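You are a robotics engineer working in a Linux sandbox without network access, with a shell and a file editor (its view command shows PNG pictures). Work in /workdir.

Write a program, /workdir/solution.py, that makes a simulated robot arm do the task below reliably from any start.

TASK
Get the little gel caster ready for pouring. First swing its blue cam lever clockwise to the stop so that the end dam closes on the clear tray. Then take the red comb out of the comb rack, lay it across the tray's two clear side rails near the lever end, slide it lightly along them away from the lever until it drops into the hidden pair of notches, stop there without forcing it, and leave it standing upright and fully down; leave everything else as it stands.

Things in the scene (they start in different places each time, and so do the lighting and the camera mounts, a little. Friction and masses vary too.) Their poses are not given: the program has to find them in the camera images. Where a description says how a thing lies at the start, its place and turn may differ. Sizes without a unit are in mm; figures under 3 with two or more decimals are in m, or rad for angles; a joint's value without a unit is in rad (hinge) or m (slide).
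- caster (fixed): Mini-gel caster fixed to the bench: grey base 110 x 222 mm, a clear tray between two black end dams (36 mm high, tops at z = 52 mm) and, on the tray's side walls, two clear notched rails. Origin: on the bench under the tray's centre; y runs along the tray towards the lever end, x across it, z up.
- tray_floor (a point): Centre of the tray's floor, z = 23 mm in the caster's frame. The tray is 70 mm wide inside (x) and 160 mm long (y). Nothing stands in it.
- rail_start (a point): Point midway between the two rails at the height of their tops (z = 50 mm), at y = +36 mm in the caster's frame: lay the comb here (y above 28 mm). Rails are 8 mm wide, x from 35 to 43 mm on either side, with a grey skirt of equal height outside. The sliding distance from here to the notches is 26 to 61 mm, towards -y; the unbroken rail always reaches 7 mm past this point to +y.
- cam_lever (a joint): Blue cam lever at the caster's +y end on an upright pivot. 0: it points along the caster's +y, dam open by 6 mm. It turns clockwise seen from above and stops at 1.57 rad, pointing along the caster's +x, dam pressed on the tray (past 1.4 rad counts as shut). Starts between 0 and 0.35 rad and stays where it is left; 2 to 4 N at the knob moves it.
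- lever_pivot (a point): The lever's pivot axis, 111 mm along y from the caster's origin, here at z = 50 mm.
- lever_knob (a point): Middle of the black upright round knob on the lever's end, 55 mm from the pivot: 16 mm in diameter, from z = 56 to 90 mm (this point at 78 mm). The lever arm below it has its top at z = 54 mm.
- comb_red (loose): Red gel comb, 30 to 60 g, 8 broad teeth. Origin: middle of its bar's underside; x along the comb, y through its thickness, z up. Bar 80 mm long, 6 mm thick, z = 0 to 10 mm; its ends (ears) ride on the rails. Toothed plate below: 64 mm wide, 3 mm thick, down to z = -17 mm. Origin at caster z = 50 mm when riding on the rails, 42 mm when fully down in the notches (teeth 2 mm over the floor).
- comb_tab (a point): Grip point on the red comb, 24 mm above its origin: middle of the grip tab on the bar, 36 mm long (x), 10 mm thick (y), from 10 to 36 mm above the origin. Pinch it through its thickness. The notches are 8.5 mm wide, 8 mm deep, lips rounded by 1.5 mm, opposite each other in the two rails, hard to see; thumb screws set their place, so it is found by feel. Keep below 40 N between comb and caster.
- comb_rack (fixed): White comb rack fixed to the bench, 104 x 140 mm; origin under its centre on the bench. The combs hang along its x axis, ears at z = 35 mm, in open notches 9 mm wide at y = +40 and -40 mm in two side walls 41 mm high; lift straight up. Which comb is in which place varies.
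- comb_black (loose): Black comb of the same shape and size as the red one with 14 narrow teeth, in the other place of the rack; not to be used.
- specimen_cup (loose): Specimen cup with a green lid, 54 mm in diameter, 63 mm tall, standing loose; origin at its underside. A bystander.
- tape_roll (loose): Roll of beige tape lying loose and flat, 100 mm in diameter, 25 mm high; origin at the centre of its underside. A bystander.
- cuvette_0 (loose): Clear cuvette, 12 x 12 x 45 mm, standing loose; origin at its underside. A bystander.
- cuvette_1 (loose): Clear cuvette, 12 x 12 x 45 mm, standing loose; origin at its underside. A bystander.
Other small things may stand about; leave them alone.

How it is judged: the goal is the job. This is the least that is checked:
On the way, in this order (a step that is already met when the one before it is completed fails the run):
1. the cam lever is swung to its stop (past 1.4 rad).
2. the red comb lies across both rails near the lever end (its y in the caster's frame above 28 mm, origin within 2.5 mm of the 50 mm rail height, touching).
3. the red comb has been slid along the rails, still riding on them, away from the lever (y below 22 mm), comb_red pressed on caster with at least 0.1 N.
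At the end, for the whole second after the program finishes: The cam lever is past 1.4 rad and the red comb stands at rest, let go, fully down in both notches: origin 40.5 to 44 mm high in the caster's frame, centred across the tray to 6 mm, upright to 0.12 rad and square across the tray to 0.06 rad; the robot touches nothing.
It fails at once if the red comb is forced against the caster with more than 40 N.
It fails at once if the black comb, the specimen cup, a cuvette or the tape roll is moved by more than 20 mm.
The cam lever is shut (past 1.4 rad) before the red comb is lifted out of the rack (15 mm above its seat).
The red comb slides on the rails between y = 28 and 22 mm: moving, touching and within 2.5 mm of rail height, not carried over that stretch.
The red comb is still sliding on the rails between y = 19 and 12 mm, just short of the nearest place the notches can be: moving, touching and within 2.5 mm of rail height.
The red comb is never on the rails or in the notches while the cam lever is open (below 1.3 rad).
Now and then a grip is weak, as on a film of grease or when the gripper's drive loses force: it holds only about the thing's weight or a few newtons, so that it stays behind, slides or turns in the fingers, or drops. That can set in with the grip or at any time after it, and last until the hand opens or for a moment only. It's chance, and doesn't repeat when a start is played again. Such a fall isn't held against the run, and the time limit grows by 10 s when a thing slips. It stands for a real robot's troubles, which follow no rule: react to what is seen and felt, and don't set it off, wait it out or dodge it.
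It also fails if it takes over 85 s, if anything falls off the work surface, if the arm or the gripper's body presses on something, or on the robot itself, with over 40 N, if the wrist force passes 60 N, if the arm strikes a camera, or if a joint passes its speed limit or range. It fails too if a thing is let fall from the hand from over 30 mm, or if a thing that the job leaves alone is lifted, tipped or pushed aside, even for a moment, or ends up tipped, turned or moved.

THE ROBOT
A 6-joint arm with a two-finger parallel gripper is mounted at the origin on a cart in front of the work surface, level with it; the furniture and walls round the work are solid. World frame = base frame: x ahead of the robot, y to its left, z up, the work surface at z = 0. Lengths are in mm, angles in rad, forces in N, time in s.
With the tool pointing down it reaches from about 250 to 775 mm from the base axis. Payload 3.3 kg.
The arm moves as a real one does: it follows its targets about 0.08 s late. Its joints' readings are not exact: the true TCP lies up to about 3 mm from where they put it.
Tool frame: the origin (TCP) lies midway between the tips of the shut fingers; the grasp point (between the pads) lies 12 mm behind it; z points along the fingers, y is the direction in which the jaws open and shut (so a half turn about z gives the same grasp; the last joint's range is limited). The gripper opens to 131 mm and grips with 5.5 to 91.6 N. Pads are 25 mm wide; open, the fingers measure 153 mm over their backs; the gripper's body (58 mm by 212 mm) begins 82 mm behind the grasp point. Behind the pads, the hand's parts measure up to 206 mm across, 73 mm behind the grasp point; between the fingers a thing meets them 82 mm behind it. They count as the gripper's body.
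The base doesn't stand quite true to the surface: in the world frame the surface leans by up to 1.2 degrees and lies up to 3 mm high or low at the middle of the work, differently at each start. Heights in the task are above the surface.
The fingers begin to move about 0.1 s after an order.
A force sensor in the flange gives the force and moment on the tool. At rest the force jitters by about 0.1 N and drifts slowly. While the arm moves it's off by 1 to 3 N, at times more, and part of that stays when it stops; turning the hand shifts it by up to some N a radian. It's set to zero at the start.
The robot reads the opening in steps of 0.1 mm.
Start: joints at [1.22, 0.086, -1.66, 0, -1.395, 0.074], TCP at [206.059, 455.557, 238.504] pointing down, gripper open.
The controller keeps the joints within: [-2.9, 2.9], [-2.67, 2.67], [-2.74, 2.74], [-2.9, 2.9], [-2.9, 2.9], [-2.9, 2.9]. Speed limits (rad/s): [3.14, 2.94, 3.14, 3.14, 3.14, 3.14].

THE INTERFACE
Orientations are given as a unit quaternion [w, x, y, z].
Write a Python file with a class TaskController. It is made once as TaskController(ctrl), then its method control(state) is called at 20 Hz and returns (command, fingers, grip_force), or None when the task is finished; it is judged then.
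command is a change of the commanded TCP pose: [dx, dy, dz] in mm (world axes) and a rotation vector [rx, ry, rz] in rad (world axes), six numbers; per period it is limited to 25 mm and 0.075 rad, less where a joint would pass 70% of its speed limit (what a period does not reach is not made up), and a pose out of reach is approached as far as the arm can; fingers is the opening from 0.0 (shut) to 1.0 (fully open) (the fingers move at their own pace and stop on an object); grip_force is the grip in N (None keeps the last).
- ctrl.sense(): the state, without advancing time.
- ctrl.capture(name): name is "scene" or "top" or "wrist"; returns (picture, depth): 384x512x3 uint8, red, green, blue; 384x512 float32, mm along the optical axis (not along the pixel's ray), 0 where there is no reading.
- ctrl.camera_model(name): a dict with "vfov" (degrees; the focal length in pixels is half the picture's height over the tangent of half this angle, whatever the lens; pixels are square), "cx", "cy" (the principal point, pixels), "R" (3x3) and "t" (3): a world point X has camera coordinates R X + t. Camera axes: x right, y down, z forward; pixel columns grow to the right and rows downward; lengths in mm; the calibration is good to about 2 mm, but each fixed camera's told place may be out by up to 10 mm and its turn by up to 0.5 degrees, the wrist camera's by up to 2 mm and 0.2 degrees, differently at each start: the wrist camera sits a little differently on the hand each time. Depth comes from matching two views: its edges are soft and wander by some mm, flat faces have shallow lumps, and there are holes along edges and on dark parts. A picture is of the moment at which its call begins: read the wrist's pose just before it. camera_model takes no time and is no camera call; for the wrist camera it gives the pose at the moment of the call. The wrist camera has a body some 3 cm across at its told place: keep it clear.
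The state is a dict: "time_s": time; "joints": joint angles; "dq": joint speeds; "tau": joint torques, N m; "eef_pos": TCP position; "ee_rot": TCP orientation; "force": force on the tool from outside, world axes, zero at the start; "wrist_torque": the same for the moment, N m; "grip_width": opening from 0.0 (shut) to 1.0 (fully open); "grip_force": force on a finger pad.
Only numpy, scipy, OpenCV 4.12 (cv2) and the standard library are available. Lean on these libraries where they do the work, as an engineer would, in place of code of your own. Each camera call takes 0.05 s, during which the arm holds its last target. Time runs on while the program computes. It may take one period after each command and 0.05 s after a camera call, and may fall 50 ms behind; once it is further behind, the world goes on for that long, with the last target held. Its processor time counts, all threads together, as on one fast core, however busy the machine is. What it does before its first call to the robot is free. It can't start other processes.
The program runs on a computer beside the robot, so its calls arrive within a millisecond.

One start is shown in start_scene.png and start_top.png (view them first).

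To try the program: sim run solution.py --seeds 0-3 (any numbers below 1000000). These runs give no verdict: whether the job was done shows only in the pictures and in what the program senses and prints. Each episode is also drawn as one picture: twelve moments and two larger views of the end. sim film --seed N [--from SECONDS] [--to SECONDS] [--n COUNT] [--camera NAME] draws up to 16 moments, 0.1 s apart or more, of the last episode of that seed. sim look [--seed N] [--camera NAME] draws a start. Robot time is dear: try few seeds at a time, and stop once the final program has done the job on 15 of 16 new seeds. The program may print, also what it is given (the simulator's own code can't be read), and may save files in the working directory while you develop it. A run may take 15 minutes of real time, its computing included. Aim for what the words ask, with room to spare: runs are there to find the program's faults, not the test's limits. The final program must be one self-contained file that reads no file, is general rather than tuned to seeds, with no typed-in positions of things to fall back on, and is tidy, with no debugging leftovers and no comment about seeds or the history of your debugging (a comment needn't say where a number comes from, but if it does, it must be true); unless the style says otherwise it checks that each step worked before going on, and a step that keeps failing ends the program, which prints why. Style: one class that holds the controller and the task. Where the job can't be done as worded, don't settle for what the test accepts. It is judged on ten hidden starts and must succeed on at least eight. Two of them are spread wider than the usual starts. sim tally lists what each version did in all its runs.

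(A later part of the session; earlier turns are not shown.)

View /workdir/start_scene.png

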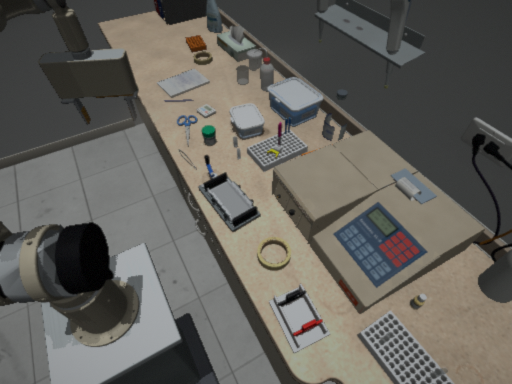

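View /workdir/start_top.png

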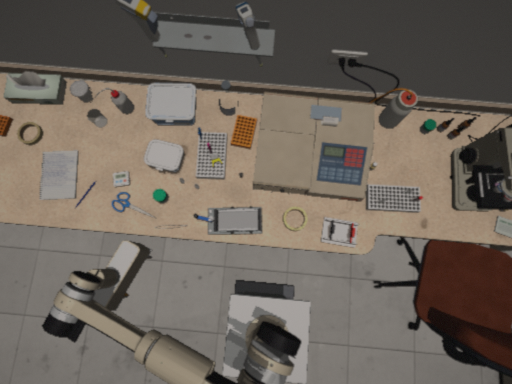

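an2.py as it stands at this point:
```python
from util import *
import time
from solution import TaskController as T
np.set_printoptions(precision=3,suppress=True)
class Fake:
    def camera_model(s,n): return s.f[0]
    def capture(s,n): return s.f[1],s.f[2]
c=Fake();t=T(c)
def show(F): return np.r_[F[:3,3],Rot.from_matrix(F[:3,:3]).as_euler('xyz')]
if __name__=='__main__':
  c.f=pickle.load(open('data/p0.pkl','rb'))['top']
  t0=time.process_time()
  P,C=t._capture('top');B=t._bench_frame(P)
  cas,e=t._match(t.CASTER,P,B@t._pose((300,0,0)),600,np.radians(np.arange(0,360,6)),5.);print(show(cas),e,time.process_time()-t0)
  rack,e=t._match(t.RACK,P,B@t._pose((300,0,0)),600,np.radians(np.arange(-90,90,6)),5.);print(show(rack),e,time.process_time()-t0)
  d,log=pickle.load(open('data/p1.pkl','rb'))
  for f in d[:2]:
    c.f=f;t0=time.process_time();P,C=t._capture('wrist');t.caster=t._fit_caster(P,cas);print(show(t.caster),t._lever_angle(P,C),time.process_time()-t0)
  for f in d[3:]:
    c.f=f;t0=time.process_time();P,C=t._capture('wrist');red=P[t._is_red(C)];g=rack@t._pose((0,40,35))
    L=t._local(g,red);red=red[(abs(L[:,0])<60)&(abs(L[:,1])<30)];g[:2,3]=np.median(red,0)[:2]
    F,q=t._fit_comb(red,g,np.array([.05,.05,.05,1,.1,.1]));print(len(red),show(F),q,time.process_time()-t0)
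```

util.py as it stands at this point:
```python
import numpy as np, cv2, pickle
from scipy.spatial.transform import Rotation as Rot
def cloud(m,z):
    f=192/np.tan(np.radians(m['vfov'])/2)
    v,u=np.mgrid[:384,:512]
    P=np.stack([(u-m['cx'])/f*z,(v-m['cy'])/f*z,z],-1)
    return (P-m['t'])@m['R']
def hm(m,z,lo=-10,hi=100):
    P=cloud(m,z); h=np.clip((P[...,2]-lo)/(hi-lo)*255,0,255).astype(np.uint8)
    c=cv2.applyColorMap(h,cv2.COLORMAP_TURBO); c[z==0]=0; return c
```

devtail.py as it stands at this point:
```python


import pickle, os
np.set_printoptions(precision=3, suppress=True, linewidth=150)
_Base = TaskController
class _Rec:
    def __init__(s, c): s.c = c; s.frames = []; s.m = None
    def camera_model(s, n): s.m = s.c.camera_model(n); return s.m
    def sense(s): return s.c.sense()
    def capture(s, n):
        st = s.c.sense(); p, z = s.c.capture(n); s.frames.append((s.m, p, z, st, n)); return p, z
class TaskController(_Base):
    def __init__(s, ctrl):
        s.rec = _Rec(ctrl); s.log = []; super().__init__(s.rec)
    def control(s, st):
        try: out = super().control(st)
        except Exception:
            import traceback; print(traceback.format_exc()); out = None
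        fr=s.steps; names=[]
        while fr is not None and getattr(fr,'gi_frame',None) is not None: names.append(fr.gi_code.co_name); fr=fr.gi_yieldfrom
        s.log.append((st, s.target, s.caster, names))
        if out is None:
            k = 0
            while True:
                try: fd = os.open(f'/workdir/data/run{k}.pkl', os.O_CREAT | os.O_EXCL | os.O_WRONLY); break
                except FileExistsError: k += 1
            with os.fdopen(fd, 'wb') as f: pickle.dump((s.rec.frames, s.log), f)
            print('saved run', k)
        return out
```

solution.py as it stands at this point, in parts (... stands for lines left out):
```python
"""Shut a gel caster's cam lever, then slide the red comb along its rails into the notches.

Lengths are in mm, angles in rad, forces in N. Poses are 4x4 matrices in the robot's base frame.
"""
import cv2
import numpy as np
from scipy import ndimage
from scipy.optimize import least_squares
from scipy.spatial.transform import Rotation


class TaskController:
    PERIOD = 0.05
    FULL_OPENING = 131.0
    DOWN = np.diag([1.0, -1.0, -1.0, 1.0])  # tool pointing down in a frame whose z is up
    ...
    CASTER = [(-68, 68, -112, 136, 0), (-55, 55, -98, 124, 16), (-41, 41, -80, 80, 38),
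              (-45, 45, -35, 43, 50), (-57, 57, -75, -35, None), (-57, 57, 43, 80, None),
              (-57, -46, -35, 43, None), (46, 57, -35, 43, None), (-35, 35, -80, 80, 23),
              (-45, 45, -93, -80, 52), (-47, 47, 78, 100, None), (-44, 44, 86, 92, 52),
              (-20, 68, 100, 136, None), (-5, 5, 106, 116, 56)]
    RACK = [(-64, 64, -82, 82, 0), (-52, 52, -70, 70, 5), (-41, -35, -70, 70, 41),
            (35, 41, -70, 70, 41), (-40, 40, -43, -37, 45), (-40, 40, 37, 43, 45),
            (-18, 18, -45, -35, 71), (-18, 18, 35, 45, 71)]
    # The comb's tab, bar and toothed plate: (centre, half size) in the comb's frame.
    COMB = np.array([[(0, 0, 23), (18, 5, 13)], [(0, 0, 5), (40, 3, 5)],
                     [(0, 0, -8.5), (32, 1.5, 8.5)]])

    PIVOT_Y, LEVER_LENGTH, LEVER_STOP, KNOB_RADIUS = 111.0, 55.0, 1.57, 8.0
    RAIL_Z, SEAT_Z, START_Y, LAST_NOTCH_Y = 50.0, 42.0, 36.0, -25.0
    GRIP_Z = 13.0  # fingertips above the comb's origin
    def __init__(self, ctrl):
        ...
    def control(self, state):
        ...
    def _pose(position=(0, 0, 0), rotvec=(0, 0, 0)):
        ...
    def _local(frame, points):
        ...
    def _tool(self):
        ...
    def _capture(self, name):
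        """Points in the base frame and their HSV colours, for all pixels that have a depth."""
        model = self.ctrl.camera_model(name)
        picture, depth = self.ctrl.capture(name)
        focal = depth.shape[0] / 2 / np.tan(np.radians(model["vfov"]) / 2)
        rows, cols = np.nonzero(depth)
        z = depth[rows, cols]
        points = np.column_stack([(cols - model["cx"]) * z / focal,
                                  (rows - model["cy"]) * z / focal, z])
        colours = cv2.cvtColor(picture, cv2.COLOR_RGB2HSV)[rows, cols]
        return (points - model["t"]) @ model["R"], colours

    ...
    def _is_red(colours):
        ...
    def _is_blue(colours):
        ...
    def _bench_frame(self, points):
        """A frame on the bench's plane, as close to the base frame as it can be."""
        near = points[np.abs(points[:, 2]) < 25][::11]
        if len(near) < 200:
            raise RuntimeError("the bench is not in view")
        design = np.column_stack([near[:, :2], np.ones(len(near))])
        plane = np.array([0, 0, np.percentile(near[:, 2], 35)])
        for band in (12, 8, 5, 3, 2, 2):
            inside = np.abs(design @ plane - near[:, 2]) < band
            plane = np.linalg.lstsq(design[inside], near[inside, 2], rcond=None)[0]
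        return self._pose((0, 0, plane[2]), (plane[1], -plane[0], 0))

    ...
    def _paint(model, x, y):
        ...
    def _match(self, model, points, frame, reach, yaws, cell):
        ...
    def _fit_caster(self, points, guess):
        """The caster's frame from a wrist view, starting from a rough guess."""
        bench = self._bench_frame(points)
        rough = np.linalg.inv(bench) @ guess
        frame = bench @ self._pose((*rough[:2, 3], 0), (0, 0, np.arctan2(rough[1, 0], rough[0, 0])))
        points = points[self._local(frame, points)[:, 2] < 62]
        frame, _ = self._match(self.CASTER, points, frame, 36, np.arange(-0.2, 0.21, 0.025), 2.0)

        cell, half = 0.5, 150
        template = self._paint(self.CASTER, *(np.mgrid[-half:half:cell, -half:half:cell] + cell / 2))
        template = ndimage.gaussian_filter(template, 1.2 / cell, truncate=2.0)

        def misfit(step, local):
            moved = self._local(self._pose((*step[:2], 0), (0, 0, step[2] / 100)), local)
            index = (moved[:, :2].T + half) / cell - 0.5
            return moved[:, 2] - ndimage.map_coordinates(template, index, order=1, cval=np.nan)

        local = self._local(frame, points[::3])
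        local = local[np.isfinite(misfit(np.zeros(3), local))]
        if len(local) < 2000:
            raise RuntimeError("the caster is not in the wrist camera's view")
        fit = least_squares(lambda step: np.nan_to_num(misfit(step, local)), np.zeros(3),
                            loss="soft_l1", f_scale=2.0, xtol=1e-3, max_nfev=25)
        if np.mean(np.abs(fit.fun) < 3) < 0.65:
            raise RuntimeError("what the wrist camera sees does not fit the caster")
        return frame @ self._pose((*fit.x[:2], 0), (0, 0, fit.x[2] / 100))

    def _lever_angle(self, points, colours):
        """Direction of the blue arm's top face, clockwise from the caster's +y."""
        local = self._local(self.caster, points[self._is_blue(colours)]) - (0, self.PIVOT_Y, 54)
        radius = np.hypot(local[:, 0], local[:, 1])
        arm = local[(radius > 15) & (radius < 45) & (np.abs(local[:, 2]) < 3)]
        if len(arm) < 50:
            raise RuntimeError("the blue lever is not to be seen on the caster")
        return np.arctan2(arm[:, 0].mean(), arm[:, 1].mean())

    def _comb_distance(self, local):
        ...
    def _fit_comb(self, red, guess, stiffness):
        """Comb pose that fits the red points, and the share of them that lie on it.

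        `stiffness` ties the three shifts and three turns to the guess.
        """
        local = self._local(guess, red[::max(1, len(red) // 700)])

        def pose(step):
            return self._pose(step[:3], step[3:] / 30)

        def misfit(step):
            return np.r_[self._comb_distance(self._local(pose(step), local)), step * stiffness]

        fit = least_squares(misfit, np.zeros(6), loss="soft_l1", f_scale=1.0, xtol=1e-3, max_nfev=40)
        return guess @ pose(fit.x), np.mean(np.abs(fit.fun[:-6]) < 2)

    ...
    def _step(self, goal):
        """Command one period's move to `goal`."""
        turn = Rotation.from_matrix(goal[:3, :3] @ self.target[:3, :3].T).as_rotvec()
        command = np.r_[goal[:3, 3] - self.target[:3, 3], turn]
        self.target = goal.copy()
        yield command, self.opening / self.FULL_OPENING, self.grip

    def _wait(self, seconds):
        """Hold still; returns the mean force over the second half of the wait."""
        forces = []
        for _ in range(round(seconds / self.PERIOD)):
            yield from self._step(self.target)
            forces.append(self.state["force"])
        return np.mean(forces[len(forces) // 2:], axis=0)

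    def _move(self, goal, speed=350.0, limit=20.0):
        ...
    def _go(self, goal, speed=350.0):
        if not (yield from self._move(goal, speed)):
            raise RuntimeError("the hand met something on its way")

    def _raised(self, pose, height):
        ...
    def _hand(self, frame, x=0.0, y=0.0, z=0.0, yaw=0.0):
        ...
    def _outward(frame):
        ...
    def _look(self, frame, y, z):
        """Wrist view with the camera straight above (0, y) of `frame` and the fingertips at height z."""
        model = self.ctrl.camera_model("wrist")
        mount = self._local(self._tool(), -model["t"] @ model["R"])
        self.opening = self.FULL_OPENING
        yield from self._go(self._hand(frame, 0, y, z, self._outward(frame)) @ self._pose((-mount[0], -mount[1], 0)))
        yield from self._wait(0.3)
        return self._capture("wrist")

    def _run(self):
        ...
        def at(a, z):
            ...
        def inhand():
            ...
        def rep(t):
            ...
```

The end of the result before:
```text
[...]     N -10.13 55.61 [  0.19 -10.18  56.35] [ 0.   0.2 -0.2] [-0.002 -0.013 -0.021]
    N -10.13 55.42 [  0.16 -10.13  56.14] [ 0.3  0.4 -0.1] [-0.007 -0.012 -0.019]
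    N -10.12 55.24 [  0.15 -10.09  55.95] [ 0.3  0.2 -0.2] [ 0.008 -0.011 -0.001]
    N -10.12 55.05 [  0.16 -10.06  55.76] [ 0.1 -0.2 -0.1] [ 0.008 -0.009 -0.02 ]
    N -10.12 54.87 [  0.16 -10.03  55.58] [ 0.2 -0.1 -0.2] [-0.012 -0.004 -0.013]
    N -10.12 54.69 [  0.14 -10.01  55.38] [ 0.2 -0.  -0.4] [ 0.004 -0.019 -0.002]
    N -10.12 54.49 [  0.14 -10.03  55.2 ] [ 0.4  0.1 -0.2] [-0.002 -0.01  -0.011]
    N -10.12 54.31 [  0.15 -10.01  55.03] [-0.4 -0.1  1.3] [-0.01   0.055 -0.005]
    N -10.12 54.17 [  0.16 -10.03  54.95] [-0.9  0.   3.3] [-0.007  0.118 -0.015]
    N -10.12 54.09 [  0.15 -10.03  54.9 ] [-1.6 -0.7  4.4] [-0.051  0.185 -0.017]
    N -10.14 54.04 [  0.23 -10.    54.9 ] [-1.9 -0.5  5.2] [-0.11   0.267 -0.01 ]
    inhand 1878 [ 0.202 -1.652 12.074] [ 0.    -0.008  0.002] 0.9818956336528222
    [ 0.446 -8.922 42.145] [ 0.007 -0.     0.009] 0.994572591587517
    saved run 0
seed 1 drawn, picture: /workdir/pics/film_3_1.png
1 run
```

```bash
cd /workdir; cat > an3.py <<'E'
from an2 import *
fr,log=pickle.load(open('data/run0.pkl','rb'))
cas=log[-1][2]
ims=[]
for f in fr[1:]:
    c.f=f;t.state=f[3];P,C=t._capture('wrist');L=t._local(t._tool(),P)
    k=(L[:,2]>-25)&(L[:,2]<-3)&(abs(L[:,0])<20)&(abs(L[:,1])<90)
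    F=L[k];a=F[F[:,1]>0,1];b=F[F[:,1]<0,1]
    print(round(f[3]['grip_width']*131),len(a),len(b),(np.median(a)+np.median(b))/2,(a.mean()+b.mean())/2,np.percentile(F[:,0],90))
    Q=t._local(cas,P)-(0,111,0);r=np.hypot(Q[:,0],Q[:,1]);k=(r>43)&(r<67)&(Q[:,2]>86)&(Q[:,2]<94)
    if k.sum()>20:print('  knob',k.sum(),np.arctan2(Q[k,0].mean(),Q[k,1].mean()),np.hypot(*Q[k,:2].mean(0)))
    k=t._is_blue(C)&(r>15)&(r<45)
    if k.sum()>20:print('  blue',k.sum(),np.arctan2(Q[k,0].mean(),Q[k,1].mean()),np.percentile(Q[k,2],[5,50,95]))
    im=f[1][...,::-1].copy();ims.append(im)
cv2.imwrite('m.png',np.vstack([np.hstack([ims[i] for i in (0,1,3)]),np.hstack([ims[i] for i in (5,8,9)])]))
E
python3 an3.py
```

View /workdir/m.png

View /workdir/pics/film_3_1.png

```text
131 866 831 -1.2024188015346553 -1.3186167756353981 11.153280002677592
  knob 317 0.08182194134146376 54.783778226614785
  blue 693 0.06937477551785526 [44.944 53.543 54.858]
131 859 843 -1.1930945502033694 -1.1415974144132903 11.165058129311706
  knob 491 1.5645113222409643 54.132168996314924
  blue 870 1.555208972081343 [47.31  53.637 54.931]
131 848 844 -1.1326240935750747 -1.1204211369320873 11.273211685161623
131 881 877 -1.1397982686206092 -1.291770753263549 11.292046408060683
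10 2788 1107 35.425616979253164 26.731737948802497 17.988732105130794
10 689 1085 -0.5612175474881727 -0.2375689034877948 18.029878237307056
10 684 1084 -0.5765162706774456 -0.05615859443309379 18.077014230909793
  knob 545 1.6138036965631517 52.98729995167662
  blue 1027 1.5385148559426198 [45.384 54.146 55.464]
10 706 1112 -0.5215281458837582 0.0954641745862328 17.98638757918282
  knob 938 1.7779335250052968 48.625251336581655
  blue 1307 1.5518990286453067 [45.75  54.275 55.457]
10 723 1137 -0.6278664637359479 -0.5479370158845875 17.991184449104768
  blue 1555 1.5645941434112298 [46.703 54.338 55.668]
131 880 842 -1.1668630089265406 -1.2081045022288635 11.287739522626644
  knob 429 1.5611747949430317 52.6067852323826
  blue 1099 1.5630183049481483 [46.091 53.893 55.222]
```

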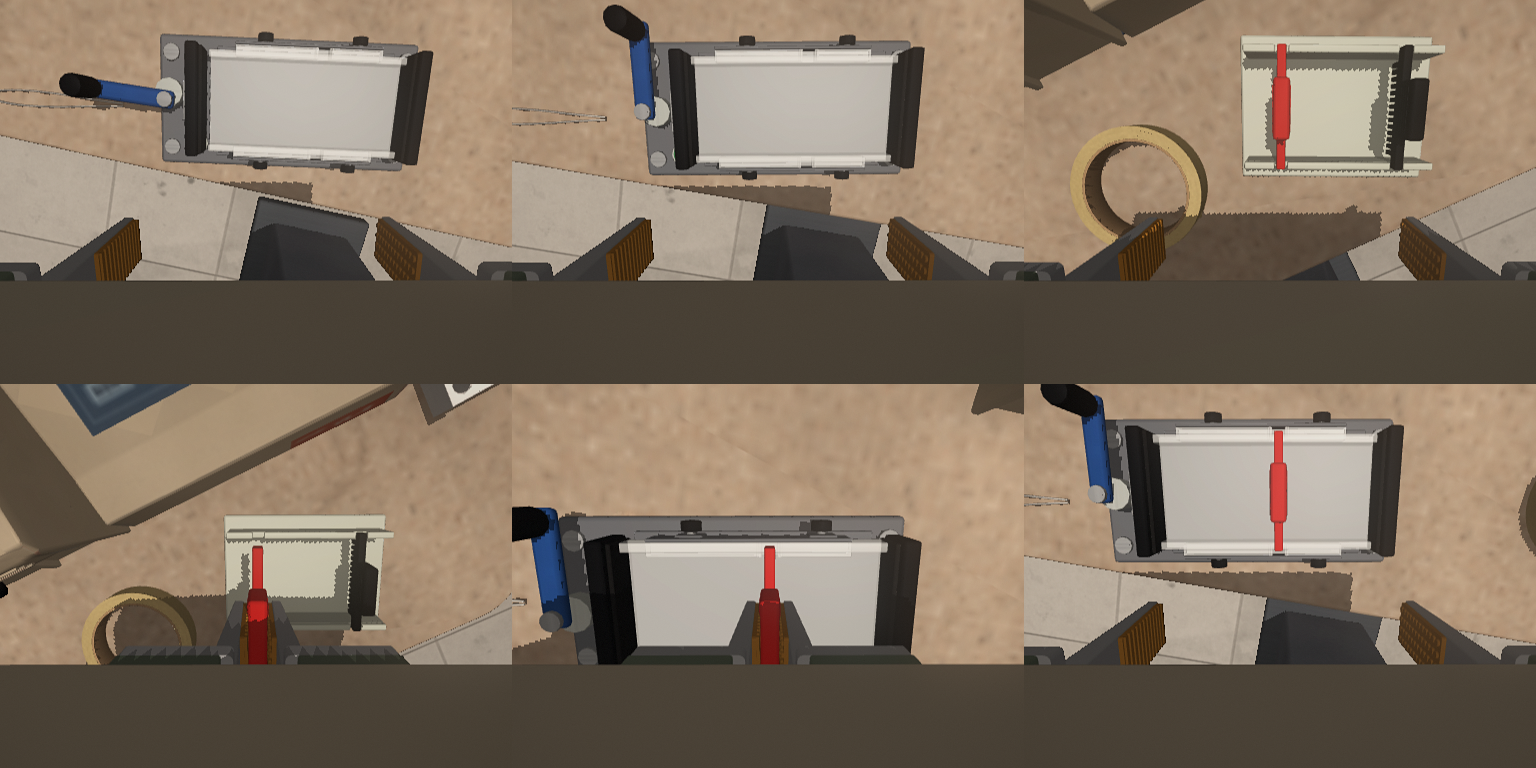

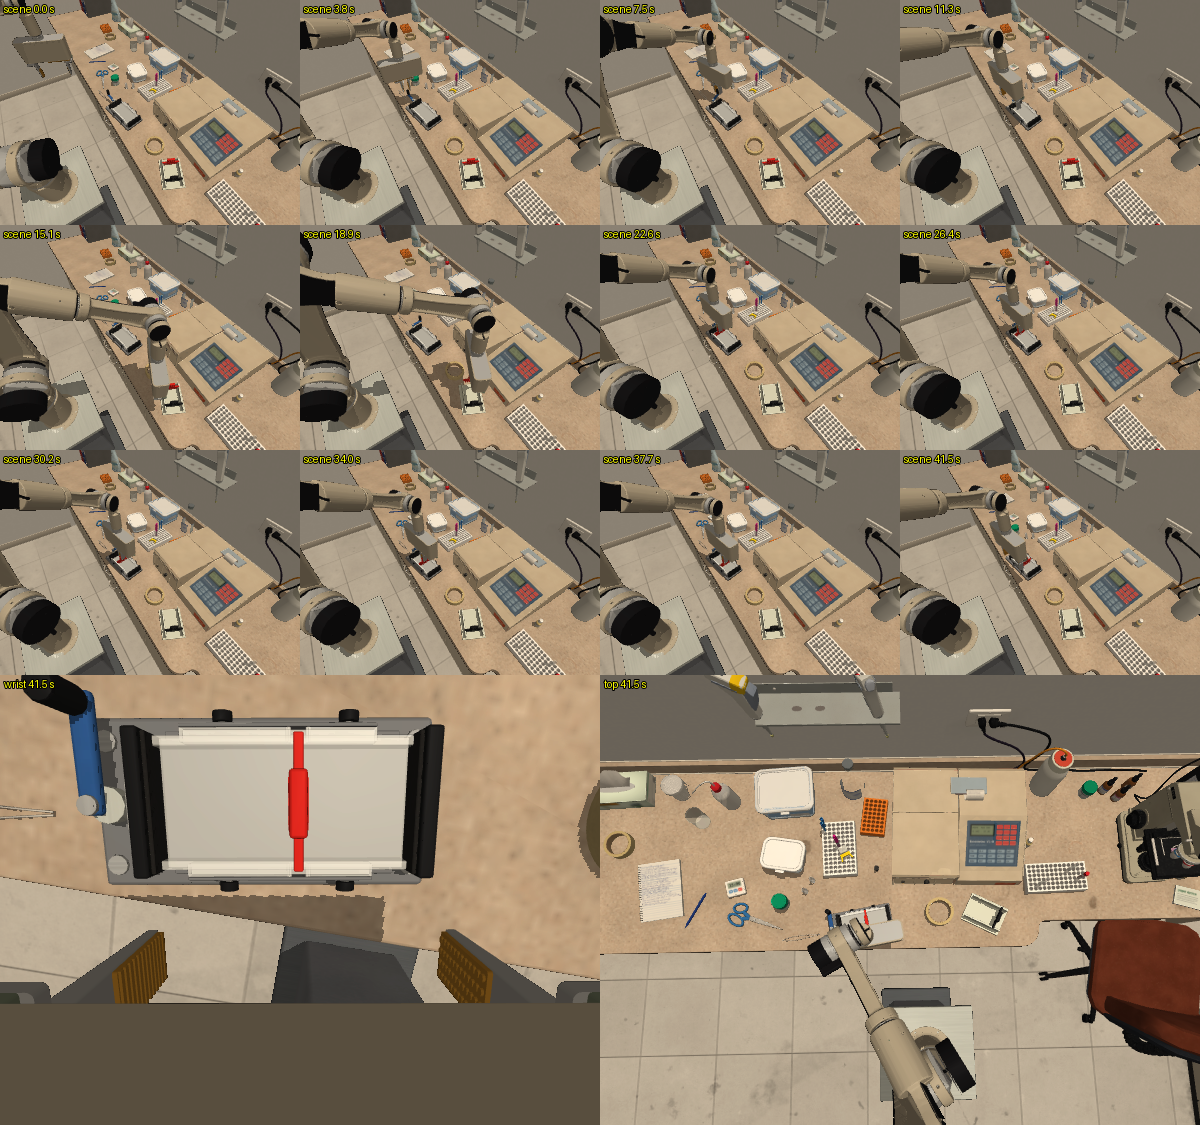

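```bash
cd /workdir; cat > solution.py <<'E'
"""Shut a gel caster's cam lever, then slide the red comb along its rails into the notches.

Lengths are in mm, angles in rad, forces in N. Poses are 4x4 matrices in the robot's base frame.
The steps of the task are generators that yield one command per control period.
"""
import cv2
import numpy as np
from numpy.linalg import inv, norm
from scipy import ndimage
from scipy.optimize import least_squares
from scipy.spatial.transform import Rotation


class TaskController:
    PERIOD = 0.05
    FULL_OPENING = 131.0
    GRIP_FORCE = 40.0
    TRAVEL_Z = 125.0  # fingertip height between stations
    DOWN = np.diag([1.0, -1.0, -1.0, 1.0])  # tool pointing down in a frame whose z is up

    # Height models, painted in order: (x0, x1, y0, y1, height); None marks parts that vary.
    CASTER = [(-68, 68, -112, 136, 0), (-55, 55, -98, 124, 16), (-41, 41, -80, 80, 38),
              (-45, 45, -35, 43, 50), (-57, 57, -75, -35, None), (-57, 57, 43, 80, None),
              (-57, -46, -35, 43, None), (46, 57, -35, 43, None), (-35, 35, -80, 80, 23),
              (-45, 45, -93, -80, 52), (-47, 47, 78, 100, None), (-44, 44, 86, 92, 52),
              (-20, 68, 100, 136, None), (-5, 5, 106, 116, 56)]
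    RACK = [(-64, 64, -82, 82, 0), (-52, 52, -70, 70, 5), (-41, -35, -70, 70, 41),
            (35, 41, -70, 70, 41), (-40, 40, -43, -37, 45), (-40, 40, 37, 43, 45),
            (-18, 18, -45, -35, 71), (-18, 18, 35, 45, 71)]
    # The comb's tab, bar and toothed plate: (centre, half size) in the comb's frame.
    COMB = np.array([[(0, 0, 23), (18, 5, 13)], [(0, 0, 5), (40, 3, 5)],
                     [(0, 0, -8.5), (32, 1.5, 8.5)]])

    PIVOT_Y, LEVER_LENGTH, LEVER_STOP, KNOB_RADIUS = 111.0, 55.0, 1.57, 8.0
    RAIL_Z, SEAT_Z, LAY_Y, LAST_NOTCH_Y = 50.0, 42.0, 37.0, -25.0
    RACK_Y, RACK_Z = 40.0, 35.0
    GRIP_Z = 13.0  # fingertips above the comb's origin

    def __init__(self, ctrl):
        self.ctrl = ctrl
        self.state = None
        self.target = None  # commanded tool pose
        self.opening = self.FULL_OPENING
        self.camera_shift = 0.0  # error of the wrist camera's place along the tool's y
        self.caster = None
        self.held = None  # the comb's pose in the tool frame, as last seen
        self.steps = self._run()

    def control(self, state):
        self.state = state
        try:
            return next(self.steps, None)
        except RuntimeError as error:
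            self._say(f"Stopped: {error}.")
            return None

    def _say(self, text):
        print(f"[{self.state['time_s']:5.1f} s] {text}")

    # -------------------------------------------------------------------- task

    def _run(self):
        self.target = self._tool()
        self.caster, slot = self._survey()
        self._calibrate_wrist_camera()
        yield from self._shut_lever()
        yield from self._set_comb(slot)

    def _shut_lever(self):
        for swings in range(4):
            points, colours = yield from self._look(self.caster, y=25, z=140)
            self.caster = self._fit_caster(points, self.caster)
            angle = self._lever_angle(points, colours)
            if swings and angle > self.LEVER_STOP - 0.08:
                self._say(f"Lever shut at {angle:.2f} rad.")
                return
            if swings < 3:
                yield from self._swing_lever(angle)
        raise RuntimeError(f"the lever stays at {angle:.2f} rad")

    def _swing_lever(self, angle):
        """Set the fingers loosely round the knob and push it along its arc until the stop is felt."""
        self.opening = 32.0
        lead = (self.opening / 2 - self.KNOB_RADIUS) / self.LEVER_LENGTH
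        yaw = np.pi / 2 + self._outward(self.caster @ self._pose(rotvec=(0, 0, np.pi / 4)))
        pivot = self.caster @ self._pose((0, self.PIVOT_Y, 0))

        def hand(at, z=70.0):
            return pivot @ self._pose(rotvec=(0, 0, -at)) @ self._hand((0, self.LEVER_LENGTH, z), yaw)

        yield from self._go(hand(angle, self.TRAVEL_Z))
        yield from self._go(hand(angle), speed=110, limit=12)
        zero = yield from self._wait(0.2)
        speed, resistance = 0.0, 0.0
        while angle < self.LEVER_STOP + lead + 0.12 and resistance < 9:
            speed = min(speed + 0.15, np.clip(3 * (self.LEVER_STOP + lead - angle), 0.12, 0.7))
            angle += speed * self.PERIOD
            yield from self._step(hand(angle))
            force = (self.state["force"] - zero) @ self.caster[:3, :3]
            resistance = force @ (-np.cos(angle), np.sin(angle), 0)
            if norm(force) > 20:
                break
        yield from self._go(hand(angle - lead), limit=35)
        yield from self._rise()

    def _set_comb(self, slot):
        """Look where the comb is and take the job on from there, until it is seen to be seated."""
        comb, laid = slot, False
        for tries in range(6):
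            comb = yield from self._find_comb(comb)
            (x, y, z), tilt, skew = self._on_caster(comb)
            if laid and abs(z - self.SEAT_Z) < 1.2 and abs(x) < 4 and tilt < 0.08 and skew < 0.045:
                self._say(f"Done: comb at x {x:.1f}, y {y:.1f}, z {z:.1f}, tilt {tilt:.3f}, skew {skew:.3f}.")
                return
            if tries == 5:
                break
            if tilt > 0.5:
                raise RuntimeError("the comb has fallen over")
            laid = laid and abs(x) < 4 and self.LAST_NOTCH_Y - 4 < y < self.LAY_Y + 4 and z < self.RAIL_Z + 2
            if (yield from self._grasp(comb)):
                if not laid:
                    laid = (yield from self._lift()) and (yield from self._lay())
                if laid:
                    laid = yield from self._slide()
            comb = self._tool() @ self.held
            yield from self._release()
        raise RuntimeError("the comb could not be seated")

    def _grasp(self, comb):
        self.opening = 30.0
        grip = comb @ self._hand((0, 0, self.GRIP_Z), self._outward(comb))
        self.held = inv(grip) @ comb @ self._pose(rotvec=(0, 0, self._outward(comb)))
        yield from self._go(grip @ self._pose((0, 0, -32)))
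        if not (yield from self._move(grip, speed=80, limit=10)):
            self._say("The fingers met something beside the tab.")
            return False
        return (yield from self._pinch())

    def _pinch(self):
        yield from self._wait(0.1)
        self.opening = 0.0
        yield from self._wait(0.55)
        return self._see_held() is not None

    def _regrip(self):
        """Take a new grip on the supported comb; the fingers stay close so that it cannot topple."""
        self._say("The comb slipped in the fingers: gripping it again.")
        self.opening = 20.0
        yield from self._wait(0.5)
        if self._see_held() is None:
            return False
        grip = self._tool() @ self.held @ self._hand((0, 0, self.GRIP_Z))
        return (yield from self._move(grip, speed=60, limit=10)) and (yield from self._pinch())

    def _release(self):
        self.opening = 30.0
        yield from self._wait(0.45)
        yield from self._rise()

    def _lift(self):
        """Lift the comb straight up, first by a little; if it slips, set it back and grip again."""
        seat = self._tool() @ self.held
        for _ in range(3):
            for height in (6.0, 45.0):
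                yield from self._go(self._pose((0, 0, height)) @ seat @ inv(self.held), speed=130)
                yield from self._wait(0.1)
                slip = self._see_held()
                if slip is None:
                    self._say("The comb was lost while lifting it.")
                    return False
                if slip > 1.5:
                    break
            else:
                return True
            yield from self._move(seat @ inv(self.held), speed=60, limit=6)
            if not (yield from self._regrip()):
                return False
        return False

    def _lay(self):
        """Carry the comb to the lever end and lower it to just above the rails."""
        def above(clearance):
            pose = self._pose((0, self.LAY_Y, self.RAIL_Z + clearance), (0, 0, self._outward(self.caster)))
            return self.caster @ pose @ inv(self.held)

        yield from self._rise()
        yield from self._go(above(self.TRAVEL_Z - self.GRIP_Z - self.RAIL_Z))
        for _ in range(3):
            if self._see_held() is None:
                break
            yield from self._go(above(22), speed=150)
            yield from self._wait(0.2)
            if self._see_held() is None:
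                break
            yield from self._go(above(22))
            yield from self._move(above(2), speed=45, limit=6)
            yield from self._wait(0.15)
            if self._see_held() is None:
                break
            (x, _, z), tilt, _ = self._on_caster(self._tool() @ self.held)
            if abs(x) < 2 and z < self.RAIL_Z + 3.5 and tilt < 0.05:
                return True
            self._say("The comb is not level over the rails: lowering it again.")
        else:
            raise RuntimeError("the comb does not come down on the rails")
        self._say("The comb was lost on the way to the rails.")
        return False

    def _slide(self):
        """Press the comb lightly on the rails and slide it until it has sunk into the notches.

        It advances only while the rails carry it, so it stops by itself where they give way.
        Returns False if the comb must be laid anew.
        """
        axes = self.caster[:3, :3]
        zero = yield from self._wait(0.3)
        seen_at = self._on_caster(self._tool() @ self.held)[0][2]
        deadline = self.state["time_s"] + 28
        bearing = 0
        while self.state["time_s"] < deadline:
            _, drag, load = (self.state["force"] - zero) @ axes
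            _, y, z = self._on_caster(self._tool() @ self.held)[0]
            bearing = bearing + 1 if z < self.SEAT_Z + 1.2 and load > 3 else 0
            if bearing > 4 or z < seen_at - 3.0:
                # The hand also sinks when the comb slips up between the fingers.
                slip = self._see_held()
                if slip is None:
                    return True
                if slip > 1.2:
                    if not (yield from self._regrip()):
                        return True
                    bearing, deadline = 0, deadline + 3
                elif bearing > 4:
                    return True
                seen_at = self._on_caster(self._tool() @ self.held)[0][2]
                continue
            if y < self.LAST_NOTCH_Y - 5 or norm((drag, load)) > 22:
                break

            if z > self.RAIL_Z - 2:
                carried = np.clip((load - 1.2) / 1.8, 0, 1)
                blocked = np.clip((drag - 0.7 * max(load, 0) - 1.5) / 1.5, 0, 2)
                speed_y = 6.0 * (min(blocked, 1) - 1) * carried + 2.0 * max(blocked - 1, 0)
            else:
                speed_y = 0.6 * (drag - np.clip(drag, -1.5, 1.5))
            # Joint friction makes the arm slow to turn back, so excess load is shed only gently.
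            speed_z = -0.8 * np.clip(4.0 - load, 0, 4.5) + 0.25 * max(load - 7.0, 0)
            yield from self._step(self._pose(axes @ (0, speed_y, speed_z) * self.PERIOD) @ self.target)
        self._say("The notches were not felt.")
        return False

    # ------------------------------------------------------------------ motion

    def _step(self, goal):
        """Command one period's move to `goal`."""
        turn = Rotation.from_matrix(goal[:3, :3] @ self.target[:3, :3].T).as_rotvec()
        command = np.r_[goal[:3, 3] - self.target[:3, 3], turn]
        self.target = goal
        yield command, self.opening / self.FULL_OPENING, self.GRIP_FORCE

    def _wait(self, seconds):
        """Hold still; returns the mean force over the second half of the wait."""
        forces = []
        for _ in range(round(seconds / self.PERIOD)):
            yield from self._step(self.target)
            forces.append(self.state["force"])
        return np.mean(forces[len(forces) // 2:], axis=0)

    def _move(self, goal, speed=350.0, limit=20.0):
        """Smooth straight move; False if it was cut short by a change of force above `limit`."""
        start, zero = self.target, self.state["force"]
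        shift = goal[:3, 3] - start[:3, 3]
        turn = Rotation.from_matrix(goal[:3, :3] @ start[:3, :3].T).as_rotvec()
        duration = max(1.5 * norm(shift) / speed, 1.3 * norm(turn), np.sqrt(norm(shift) / 200))
        for u in np.linspace(0, 1, int(duration / self.PERIOD) + 2)[1:]:
            share = u * u * (3 - 2 * u)
            pose = self._pose(rotvec=share * turn) @ start
            pose[:3, 3] = start[:3, 3] + share * shift
            yield from self._step(pose)
            if norm(self.state["force"] - zero) > limit:
                yield from self._step(self._tool())
                return False
        return True

    def _go(self, goal, speed=350.0, limit=20.0):
        if not (yield from self._move(goal, speed, limit)):
            raise RuntimeError("the hand met something on its way")

    def _rise(self):
        """Straight up to the travelling height."""
        climb = self.TRAVEL_Z - self._local(self.caster, self.target[:3, 3])[2]
        if climb > 1:
            yield from self._go(self._pose(climb * self.caster[:3, 2]) @ self.target, limit=30)

    def _look(self, frame, y, z):
        """Wrist view with the camera straight above (0, y) of `frame` and the fingertips at height z."""
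        model = self.ctrl.camera_model("wrist")
        mount = self._local(self._tool(), -model["t"] @ model["R"]) * (1, 1, 0)
        self.opening = self.FULL_OPENING
        yield from self._go(frame @ self._hand((0, y, z), self._outward(frame)) @ self._pose(-mount))
        yield from self._wait(0.3)
        return self._capture("wrist")

    # ---------------------------------------------------------------- geometry

    @staticmethod
    def _pose(position=(0, 0, 0), rotvec=(0, 0, 0)):
        pose = np.eye(4)
        pose[:3, :3] = Rotation.from_rotvec(rotvec).as_matrix()
        pose[:3, 3] = position
        return pose

    @staticmethod
    def _local(frame, points):
        return (points - frame[:3, 3]) @ frame[:3, :3]

    def _hand(self, position, yaw=0.0):
        return self._pose(position, (0, 0, yaw)) @ self.DOWN

    @staticmethod
    def _outward(frame):
        """0 or a half turn: the hand's yaw in `frame` that keeps its camera away from the base."""
        return 0.0 if frame[:2, 0] @ frame[:2, 3] > 0 else np.pi

    def _tool(self):
        turn = Rotation.from_quat(self.state["ee_rot"], scalar_first=True)
        return self._pose(self.state["eef_pos"], turn.as_rotvec())

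    def _on_bench(self, bench, pose):
        """The frame on the bench's plane that lies under `pose` and has its heading."""
        local = inv(bench) @ pose
        return bench @ self._pose((*local[:2, 3], 0), (0, 0, np.arctan2(local[1, 0], local[0, 0])))

    def _on_caster(self, comb):
        """The comb's position in the caster's frame, its tilt, and its skew across the tray."""
        local = inv(self.caster) @ comb
        return local[:3, 3], np.arccos(min(local[2, 2], 1)), np.arcsin(min(abs(local[1, 0]), 1))

    # -------------------------------------------------------------- perception

    def _capture(self, name):
        """Points in the base frame and their HSV colours, for all pixels that have a depth."""
        model = self.ctrl.camera_model(name)
        picture, depth = self.ctrl.capture(name)
        focal = depth.shape[0] / 2 / np.tan(np.radians(model["vfov"]) / 2)
        rows, cols = np.nonzero(depth)
        z = depth[rows, cols]
        points = np.column_stack([(cols - model["cx"]) * z / focal, (rows - model["cy"]) * z / focal, z])
        points = (points - model["t"]) @ model["R"]
        if name == "wrist":
            points -= self.camera_shift * self._tool()[:3, 1]
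        return points, cv2.cvtColor(picture, cv2.COLOR_RGB2HSV)[rows, cols]

    @staticmethod
    def _is_red(colours):
        hue, saturation, value = colours.T
        return ((hue < 7) | (hue > 172)) & (saturation > 140) & (value > 30)

    @staticmethod
    def _is_blue(colours):
        hue, saturation, value = colours.T
        return (hue > 98) & (hue < 125) & (saturation > 100) & (value > 20)

    def _calibrate_wrist_camera(self):
        """The open fingers stand symmetrically about the tool's axis: see where the camera puts them."""
        x, y, z = self._local(self._tool(), self._capture("wrist")[0]).T
        tips = y[(np.abs(x) < 20) & (np.abs(y) < 90) & (z > -25) & (z < -3)]
        if min(np.sum(tips > 0), np.sum(tips < 0)) < 100:
            raise RuntimeError("the wrist camera does not see the fingers")
        self.camera_shift = (np.median(tips[tips > 0]) + np.median(tips[tips < 0])) / 2

    def _survey(self):
        """Rough poses of the caster and of the red comb in its rack, from the top camera."""
        points, colours = self._capture("top")
        bench = self._bench_frame(points)
        ahead = bench @ self._pose((200, 0, 0))
        yaws = np.radians(np.arange(0, 180, 6))
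        found = [self._match(self.CASTER, points, ahead, 620, yaws + turn, 5.0) for turn in (0, np.pi)]
        caster, caster_misfit = min(found, key=lambda match: match[1])
        rack, rack_misfit = self._match(self.RACK, points, ahead, 620, yaws, 5.0)
        if max(caster_misfit, rack_misfit) > 12:
            raise RuntimeError("the top camera does not show both the caster and the comb rack")
        x, y, z = self._local(rack, points[self._is_red(colours)]).T
        in_rack = y[(np.abs(x) < 45) & (np.abs(np.abs(y) - self.RACK_Y) < 15) & (z > 15)]
        if len(in_rack) < 3:
            raise RuntimeError("there is no red comb in the rack")
        return caster, rack @ self._pose((0, np.sign(np.median(in_rack)) * self.RACK_Y, self.RACK_Z))

    def _bench_frame(self, points):
        """A frame on the bench's plane, as close to the base frame as it can be."""
        near = points[np.abs(points[:, 2]) < 25][::11]
        if len(near) < 200:
            raise RuntimeError("the bench is not in view")
        design = np.column_stack([near[:, :2], np.ones(len(near))])
        plane = np.array([0, 0, np.percentile(near[:, 2], 35)])
        for band in (12, 8, 5, 3, 2, 2, 1.5):
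            inside = np.abs(design @ plane - near[:, 2]) < band
            plane = np.linalg.lstsq(design[inside], near[inside, 2], rcond=None)[0]
        return self._pose((0, 0, plane[2]), (plane[1], -plane[0], 0))

    @staticmethod
    def _paint(model, x, y):
        heights = np.full(x.shape, np.nan, np.float32)
        for x0, x1, y0, y1, height in model:
            heights[(x >= x0) & (x < x1) & (y >= y0) & (y < y1)] = np.nan if height is None else height
        return heights

    def _match(self, model, points, frame, reach, yaws, cell):
        """Best place for a height model within `reach` of a frame on the bench, and its rms misfit."""
        radius = int(np.hypot(*np.abs(model[0][:4]).reshape(2, 2).max(1)) / cell) + 1
        half = int(reach / cell) + radius
        local = self._local(frame, points)
        index = np.round(local[:, :2] / cell).astype(int) + half
        keep = np.all((index >= 0) & (index <= 2 * half), axis=1) & (local[:, 2] < 200)
        heights = np.full((2 * half + 1, 2 * half + 1), -1, np.float32)
        np.maximum.at(heights, tuple(index[keep].T), np.clip(local[keep, 2], 0, 90).astype(np.float32))
        nearest = ndimage.distance_transform_edt(heights < 0, return_distances=False, return_indices=True)
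        heights = cv2.GaussianBlur(heights[tuple(nearest)], (0, 0), 1)
        x, y = np.mgrid[-radius:radius + 1, -radius:radius + 1] * cell
        best = (np.inf,)
        for yaw in yaws:
            cos, sin = np.cos(yaw), np.sin(yaw)
            template = self._paint(model, cos * x + sin * y, cos * y - sin * x)
            known = np.isfinite(template).astype(np.float32)
            template = cv2.GaussianBlur(np.nan_to_num(template), (0, 0), 1)
            template /= np.maximum(cv2.GaussianBlur(known, (0, 0), 1), 1e-3)
            cost = cv2.matchTemplate(heights, template, cv2.TM_SQDIFF, mask=known)
            least, _, (col, row), _ = cv2.minMaxLoc(cost)
            best = min(best, (least / known.sum(), row, col, yaw))
        cost, row, col, yaw = best
        x, y = (np.array([row, col]) + radius - half) * cell
        return frame @ self._pose((x, y, 0), (0, 0, yaw)), np.sqrt(max(cost, 0))

    def _fit_caster(self, points, guess):
        """The caster's frame from a wrist view, starting from a rough guess."""
        frame = self._on_bench(self._bench_frame(points), guess)
        points = points[self._local(frame, points)[:, 2] < 62]
        frame, _ = self._match(self.CASTER, points, frame, 36, np.arange(-0.2, 0.21, 0.025), 2.0)

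        cell, half = 0.5, 150
        template = self._paint(self.CASTER, *(np.mgrid[-half:half:cell, -half:half:cell] + cell / 2))
        template = ndimage.gaussian_filter(template, 1.2 / cell, truncate=2.0)

        def pose(step):
            return self._pose((*step[:2], 0), (0, 0, step[2] / 100))

        def misfit(step, local):
            moved = self._local(pose(step), local)
            index = (moved[:, :2].T + half) / cell - 0.5
            return moved[:, 2] - ndimage.map_coordinates(template, index, order=1, cval=np.nan)

        local = self._local(frame, points[::3])
        local = local[np.isfinite(misfit(np.zeros(3), local))]
        if len(local) < 2000:
            raise RuntimeError("the caster is not in the wrist camera's view")
        fit = least_squares(lambda step: np.nan_to_num(misfit(step, local)), np.zeros(3),
                            loss="soft_l1", f_scale=2.0, xtol=1e-3, max_nfev=25)
        if np.mean(np.abs(fit.fun) < 3) < 0.65:
            raise RuntimeError("what the wrist camera sees does not fit the caster")
        return frame @ pose(fit.x)

    def _lever_angle(self, points, colours):
        """Direction of the blue arm's top face, clockwise from the caster's +y."""
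        local = self._local(self.caster, points[self._is_blue(colours)]) - (0, self.PIVOT_Y, 54)
        radius = norm(local[:, :2], axis=1)
        arm = local[(radius > 15) & (radius < 45) & (np.abs(local[:, 2]) < 3)]
        if len(arm) < 50:
            raise RuntimeError("the blue lever is not to be seen on the caster")
        return np.arctan2(arm[:, 0].mean(), arm[:, 1].mean())

    def _fit_comb(self, red, guess, free):
        """Comb pose that fits the red points, and the share of them that lie on it.

        `free` lists which of the three shifts and three turns may depart from the guess.
        """
        local = self._local(guess, red[::max(1, len(red) // 500)])

        def pose(values):
            step = np.zeros(6)
            step[free] = values
            return self._pose(step[:3], step[3:] / 30)

        def distance(values):
            beyond = np.abs(self._local(pose(values), local)[:, None] - self.COMB[:, 0]) - self.COMB[:, 1]
            return (norm(np.maximum(beyond, 0), axis=2) + np.minimum(beyond.max(2), 0)).min(1)

        fit = least_squares(distance, np.zeros(len(free)), loss="soft_l1", xtol=1e-3, max_nfev=30)
        return guess @ pose(fit.x), np.mean(np.abs(fit.fun) < 2)

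    def _find_comb(self, guess):
        """The comb's pose from straight above, looking again until the camera is centred on it."""
        bench = self.caster
        for _ in range(3):
            spot = self._on_bench(bench, guess)
            points, colours = yield from self._look(spot, y=0, z=self.TRAVEL_Z)
            bench = self._bench_frame(points)
            red = points[self._is_red(colours)]
            local = self._local(self._on_bench(bench, guess), red)
            red = red[(np.abs(local[:, 0]) < 70) & (np.abs(local[:, 1]) < 45)]
            if len(red) < 200:
                raise RuntimeError("the red comb is not to be seen")
            local = self._local(bench, red)
            along = np.linalg.eigh(np.cov(local[:, :2].T))[1][:, 1]
            centre = (*np.median(local[:, :2], axis=0), np.percentile(local[:, 2], 90) - 36)
            guess = bench @ self._pose(centre, (0, 0, np.arctan2(along[1], along[0])))
            guess, share = self._fit_comb(red, guess, [0, 1, 2, 4])
            if share > 0.85 and norm(self._local(spot, guess[:3, 3])[:2]) < 8:
                return guess
        raise RuntimeError("the red comb's pose is unclear")

    def _see_held(self):
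        """Measure the comb's pose between the fingers; returns how far it has slipped, None if it is gone."""
        points, colours = self._capture("wrist")
        red = self._local(self._tool(), points[self._is_red(colours)])
        red = red[(norm(red, axis=1) < 70) & (np.abs(red[:, 1]) < 12)]
        if self.state["grip_width"] * self.FULL_OPENING < 7 or len(red) < 200:
            return None
        held, share = self._fit_comb(red, self.held, [0, 1, 2, 4])
        if share < 0.9:
            guesses = [self.held @ self._pose((0, 0, sag), (0, turn, 0))
                       for sag in (-12, 0, 10) for turn in (-0.6, 0, 0.6)]
            held, share = max((self._fit_comb(red, guess, [0, 1, 2, 4]) for guess in guesses),
                              key=lambda fit: fit[1])
        if share < 0.75:
            return None
        ears = np.array([(-40, 0, 0, 1), (40, 0, 0, 1)]).T
        slip = norm(((held - self.held) @ ears)[[0, 2]], axis=0).max()
        self.held = held
        return slip
E
cat >> devtail.py <<'E'
    def _see_held(s):
        r = super()._see_held()
        print('   held %.1f' % s.state['time_s'], r if r is None else round(r, 2), s.held[:3, 3], Rotation.from_matrix((s.held @ s.DOWN)[:3, :3]).as_rotvec()[1].round(3), 'w %.1f gf %.0f' % (s.state['grip_width'] * 131, s.state['grip_force']))
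        return r
    def _match(s, *a):
        r = super()._match(*a)
        if a[-1] > 3: print('   match', r[0][:2, 3], '%.2f %.1f' % (np.arctan2(r[0][1, 0], r[0][0, 0]), r[1]))
        return r
E
cat > slide.py <<'E'
from util import *
import sys
np.set_printoptions(precision=2,suppress=True,linewidth=150)
rows=[]
for k in sys.argv[1:]:
    fr,log=pickle.load(open(f'data/run{k}.pkl','rb'))
    L=[l for l in log if '_slide' in l[3]]
    im=np.full((260,1300,3),255,np.uint8)
    if L:
        cas=L[0][2];R=cas[:3,:3];zero=np.mean([l[0]['force'] for l in L[3:6]],0)
        t=np.array([l[0]['time_s'] for l in L]);t-=t[0]
        F=np.array([(l[0]['force']-zero)@R for l in L]);P=np.array([(l[0]['eef_pos']-cas[:3,3])@R for l in L]);T=np.array([(l[1][:3,3]-cas[:3,3])@R for l in L])
        def pl(v,col): cv2.polylines(im,[np.c_[t*60,200-v*14].astype(np.int32)],False,col,1,cv2.LINE_AA)
        for g in range(-4,14,2): cv2.line(im,(0,200-g*14),(1300,200-g*14),(220,220,220) if g else (0,0,0));cv2.putText(im,str(g),(1270,200-g*14),0,.4,(0,0,0))
        pl(F[:,2],(0,0,255));pl(F[:,1],(0,160,0));pl(F[:,0],(200,200,0));pl(P[:,2]-54,(255,0,0));pl(T[:,2]-54,(255,150,150));pl((P[:,1]+30)/5,(0,0,0))
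        m=(P[:,1]<30)&(P[:,1]>11.5)
        print(k,'slide %.1fs'%t[-1],'load 30..12:',F[m,2].min().round(1) if m.any() else None,F[m,2].max().round(1) if m.any() else None,'max F',np.abs(F).max(0),'end',P[-1])
    cv2.putText(im,f'run {k}',(600,15),0,.5,(0,0,0));rows.append(im)
cv2.imwrite('m.png',np.vstack(rows))
E
cat solution.py devtail.py > dev.py; sim run dev.py --seeds 2-5; python3 slide.py 1 2 3 4
```

View /workdir/m.png

```text
seed 2: ran (34.32 s, 0.62 s of it while the program computed)
  peaks (forces smoothed over 0.04 s; joint_speed as a share of its limit): {'wrist_N': 17.65, 'joint_speed': 0.37}
  printed:
       match [459.986 159.959] -0.00 8.2
       match [454.986 159.959] -0.21 4.3
       match [ 465.002 -214.993] 0.21 7.3
    [ 10.3 s] Lever shut at 1.58 rad.
       held 15.4 1.25 [-1.043 -0.553 12.559] -0.006 w 9.8 gf 40
       held 15.7 0.31 [-1.347 -0.373 12.572] -0.006 w 9.8 gf 40
       held 16.4 0.11 [-1.244 -0.448 12.575] -0.006 w 9.8 gf 40
       held 18.8 0.09 [-1.167 -0.447 12.619] -0.006 w 9.8 gf 40
       held 19.5 0.15 [-1.059 -0.443 12.586] -0.004 w 9.8 gf 40
       held 20.4 0.17 [-1.026 -0.477 12.57 ] -0.0 w 9.8 gf 40
       held 28.6 0.17 [-1.07  -0.27  12.566] -0.004 w 9.8 gf 40
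       held 29.4 0.09 [-1.155 -0.322 12.562] -0.005 w 9.8 gf 40
       held 30.5 0.16 [-1.002 -0.483 12.565] -0.004 w 9.8 gf 40
       held 31.0 0.21 [-1.204 -0.582 12.586] -0.003 w 9.8 gf 40
    [ 33.0 s] Done: comb at x 0.4, y 1.3, z 41.9, tilt 0.000, skew 0.002.
    saved run 2
seed 3: ran (35.32 s, 0.67 s of it while the program computed)
  peaks (forces smoothed over 0.04 s; joint_speed as a share of its limit): {'wrist_N': 18.06, 'joint_speed': 0.35}
  printed:
       match [439.932 180.001] 0.00 5.0
       match [439.932 180.001] -0.10 7.6
       match [ 474.926 -194.999] 0.21 7.0
    [ 10.6 s] Lever shut at 1.59 rad.
       held 15.3 1.2 [ 0.077 -0.49  12.111] -0.008 w 9.8 gf 40
       held 15.7 0.18 [ 0.075 -0.227 12.059] -0.011 w 9.8 gf 40
       held 16.3 0.21 [-0.023 -1.024 11.985] -0.014 w 9.8 gf 40
       held 18.3 0.22 [-0.075 -0.627 12.087] -0.011 w 9.8 gf 40
       held 19.0 0.04 [-0.056 -0.457 12.081] -0.012 w 9.8 gf 40
       held 20.0 0.15 [-0.059 -0.006 12.053] -0.009 w 9.8 gf 40
       held 29.6 0.08 [ 0.003 -0.134 12.099] -0.009 w 9.8 gf 40
       held 30.7 0.14 [-0.095 -0.202 12.104] -0.011 w 9.8 gf 40
       held 32.0 0.2 [ 0.097 -0.17  12.062] -0.011 w 9.8 gf 40
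    [ 34.0 s] Done: comb at x 0.1, y -7.8, z 42.0, tilt 0.003, skew 0.003.
    saved run 4
seed 4: ran (1.8 s, 0.45 s of it while the program computed)
  peaks (forces smoothed over 0.04 s; joint_speed as a share of its limit): {'wrist_N': 0.03, 'joint_speed': 0.0}
  printed:
       match [439.948 204.991] 2.93 8.4
       match [434.949 194.991] -0.21 4.5
       match [ 474.95  -100.009] 0.21 8.2
    [  0.0 s] Stopped: there is no red comb in the rack.
    saved run 1
seed 5: ran (35.88 s, 0.63 s of it while the program computed)
  peaks (forces smoothed over 0.04 s; joint_speed as a share of its limit): {'wrist_N': 17.11, 'joint_speed': 0.32}
  printed:
       match [445.     49.995] 0.00 6.0
       match [445.     49.995] -0.10 4.2
       match [ 444.999 -304.959] 0.10 7.5
    [ 11.0 s] Lever shut at 1.57 rad.
       held 15.3 0.92 [-0.198 -0.141 12.321] -0.006 w 9.8 gf 40
       held 15.6 0.18 [-0.143  0.102 12.414] -0.004 w 9.8 gf 40
       held 16.3 0.35 [-0.192 -0.992 12.341] -0.01 w 9.8 gf 40
       held 18.6 0.13 [-0.204 -0.551 12.263] -0.009 w 9.8 gf 40
       held 19.3 0.15 [-0.275  0.181 12.335] -0.008 w 9.8 gf 40
       held 20.3 0.38 [-0.141 -0.37  12.384] 0.0 w 9.8 gf 40
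       held 30.5 0.31 [-0.29  -0.29  12.298] -0.005 w 9.8 gf 40
       held 31.4 0.35 [-0.146 -0.801 12.244] -0.011 w 9.8 gf 40
       held 32.5 0.23 [-0.263  0.086 12.313] -0.008 w 9.8 gf 40
    [ 34.5 s] Done: comb at x 0.3, y -10.3, z 42.2, tilt 0.001, skew 0.004.
    saved run 3
seed 2 drawn, picture: /workdir/pics/film_7_2.png
seed 3 drawn, picture: /workdir/pics/film_7_3.png
seed 5 drawn, picture: /workdir/pics/film_7_5.png
4 run
2 slide 10.5s load 30..12: 6.3 8.9 max F [ 1.15  3.72 18.22] end [ 1.21  1.87 55.11]
3 slide 12.2s load 30..12: 6.8 9.4 max F [ 1.05  5.   16.8 ] end [  0.35 -10.56  55.36]
4 slide 11.9s load 30..12: 6.4 10.7 max F [ 2.01  4.61 17.56] end [ 0.06 -7.94 55.06]
```

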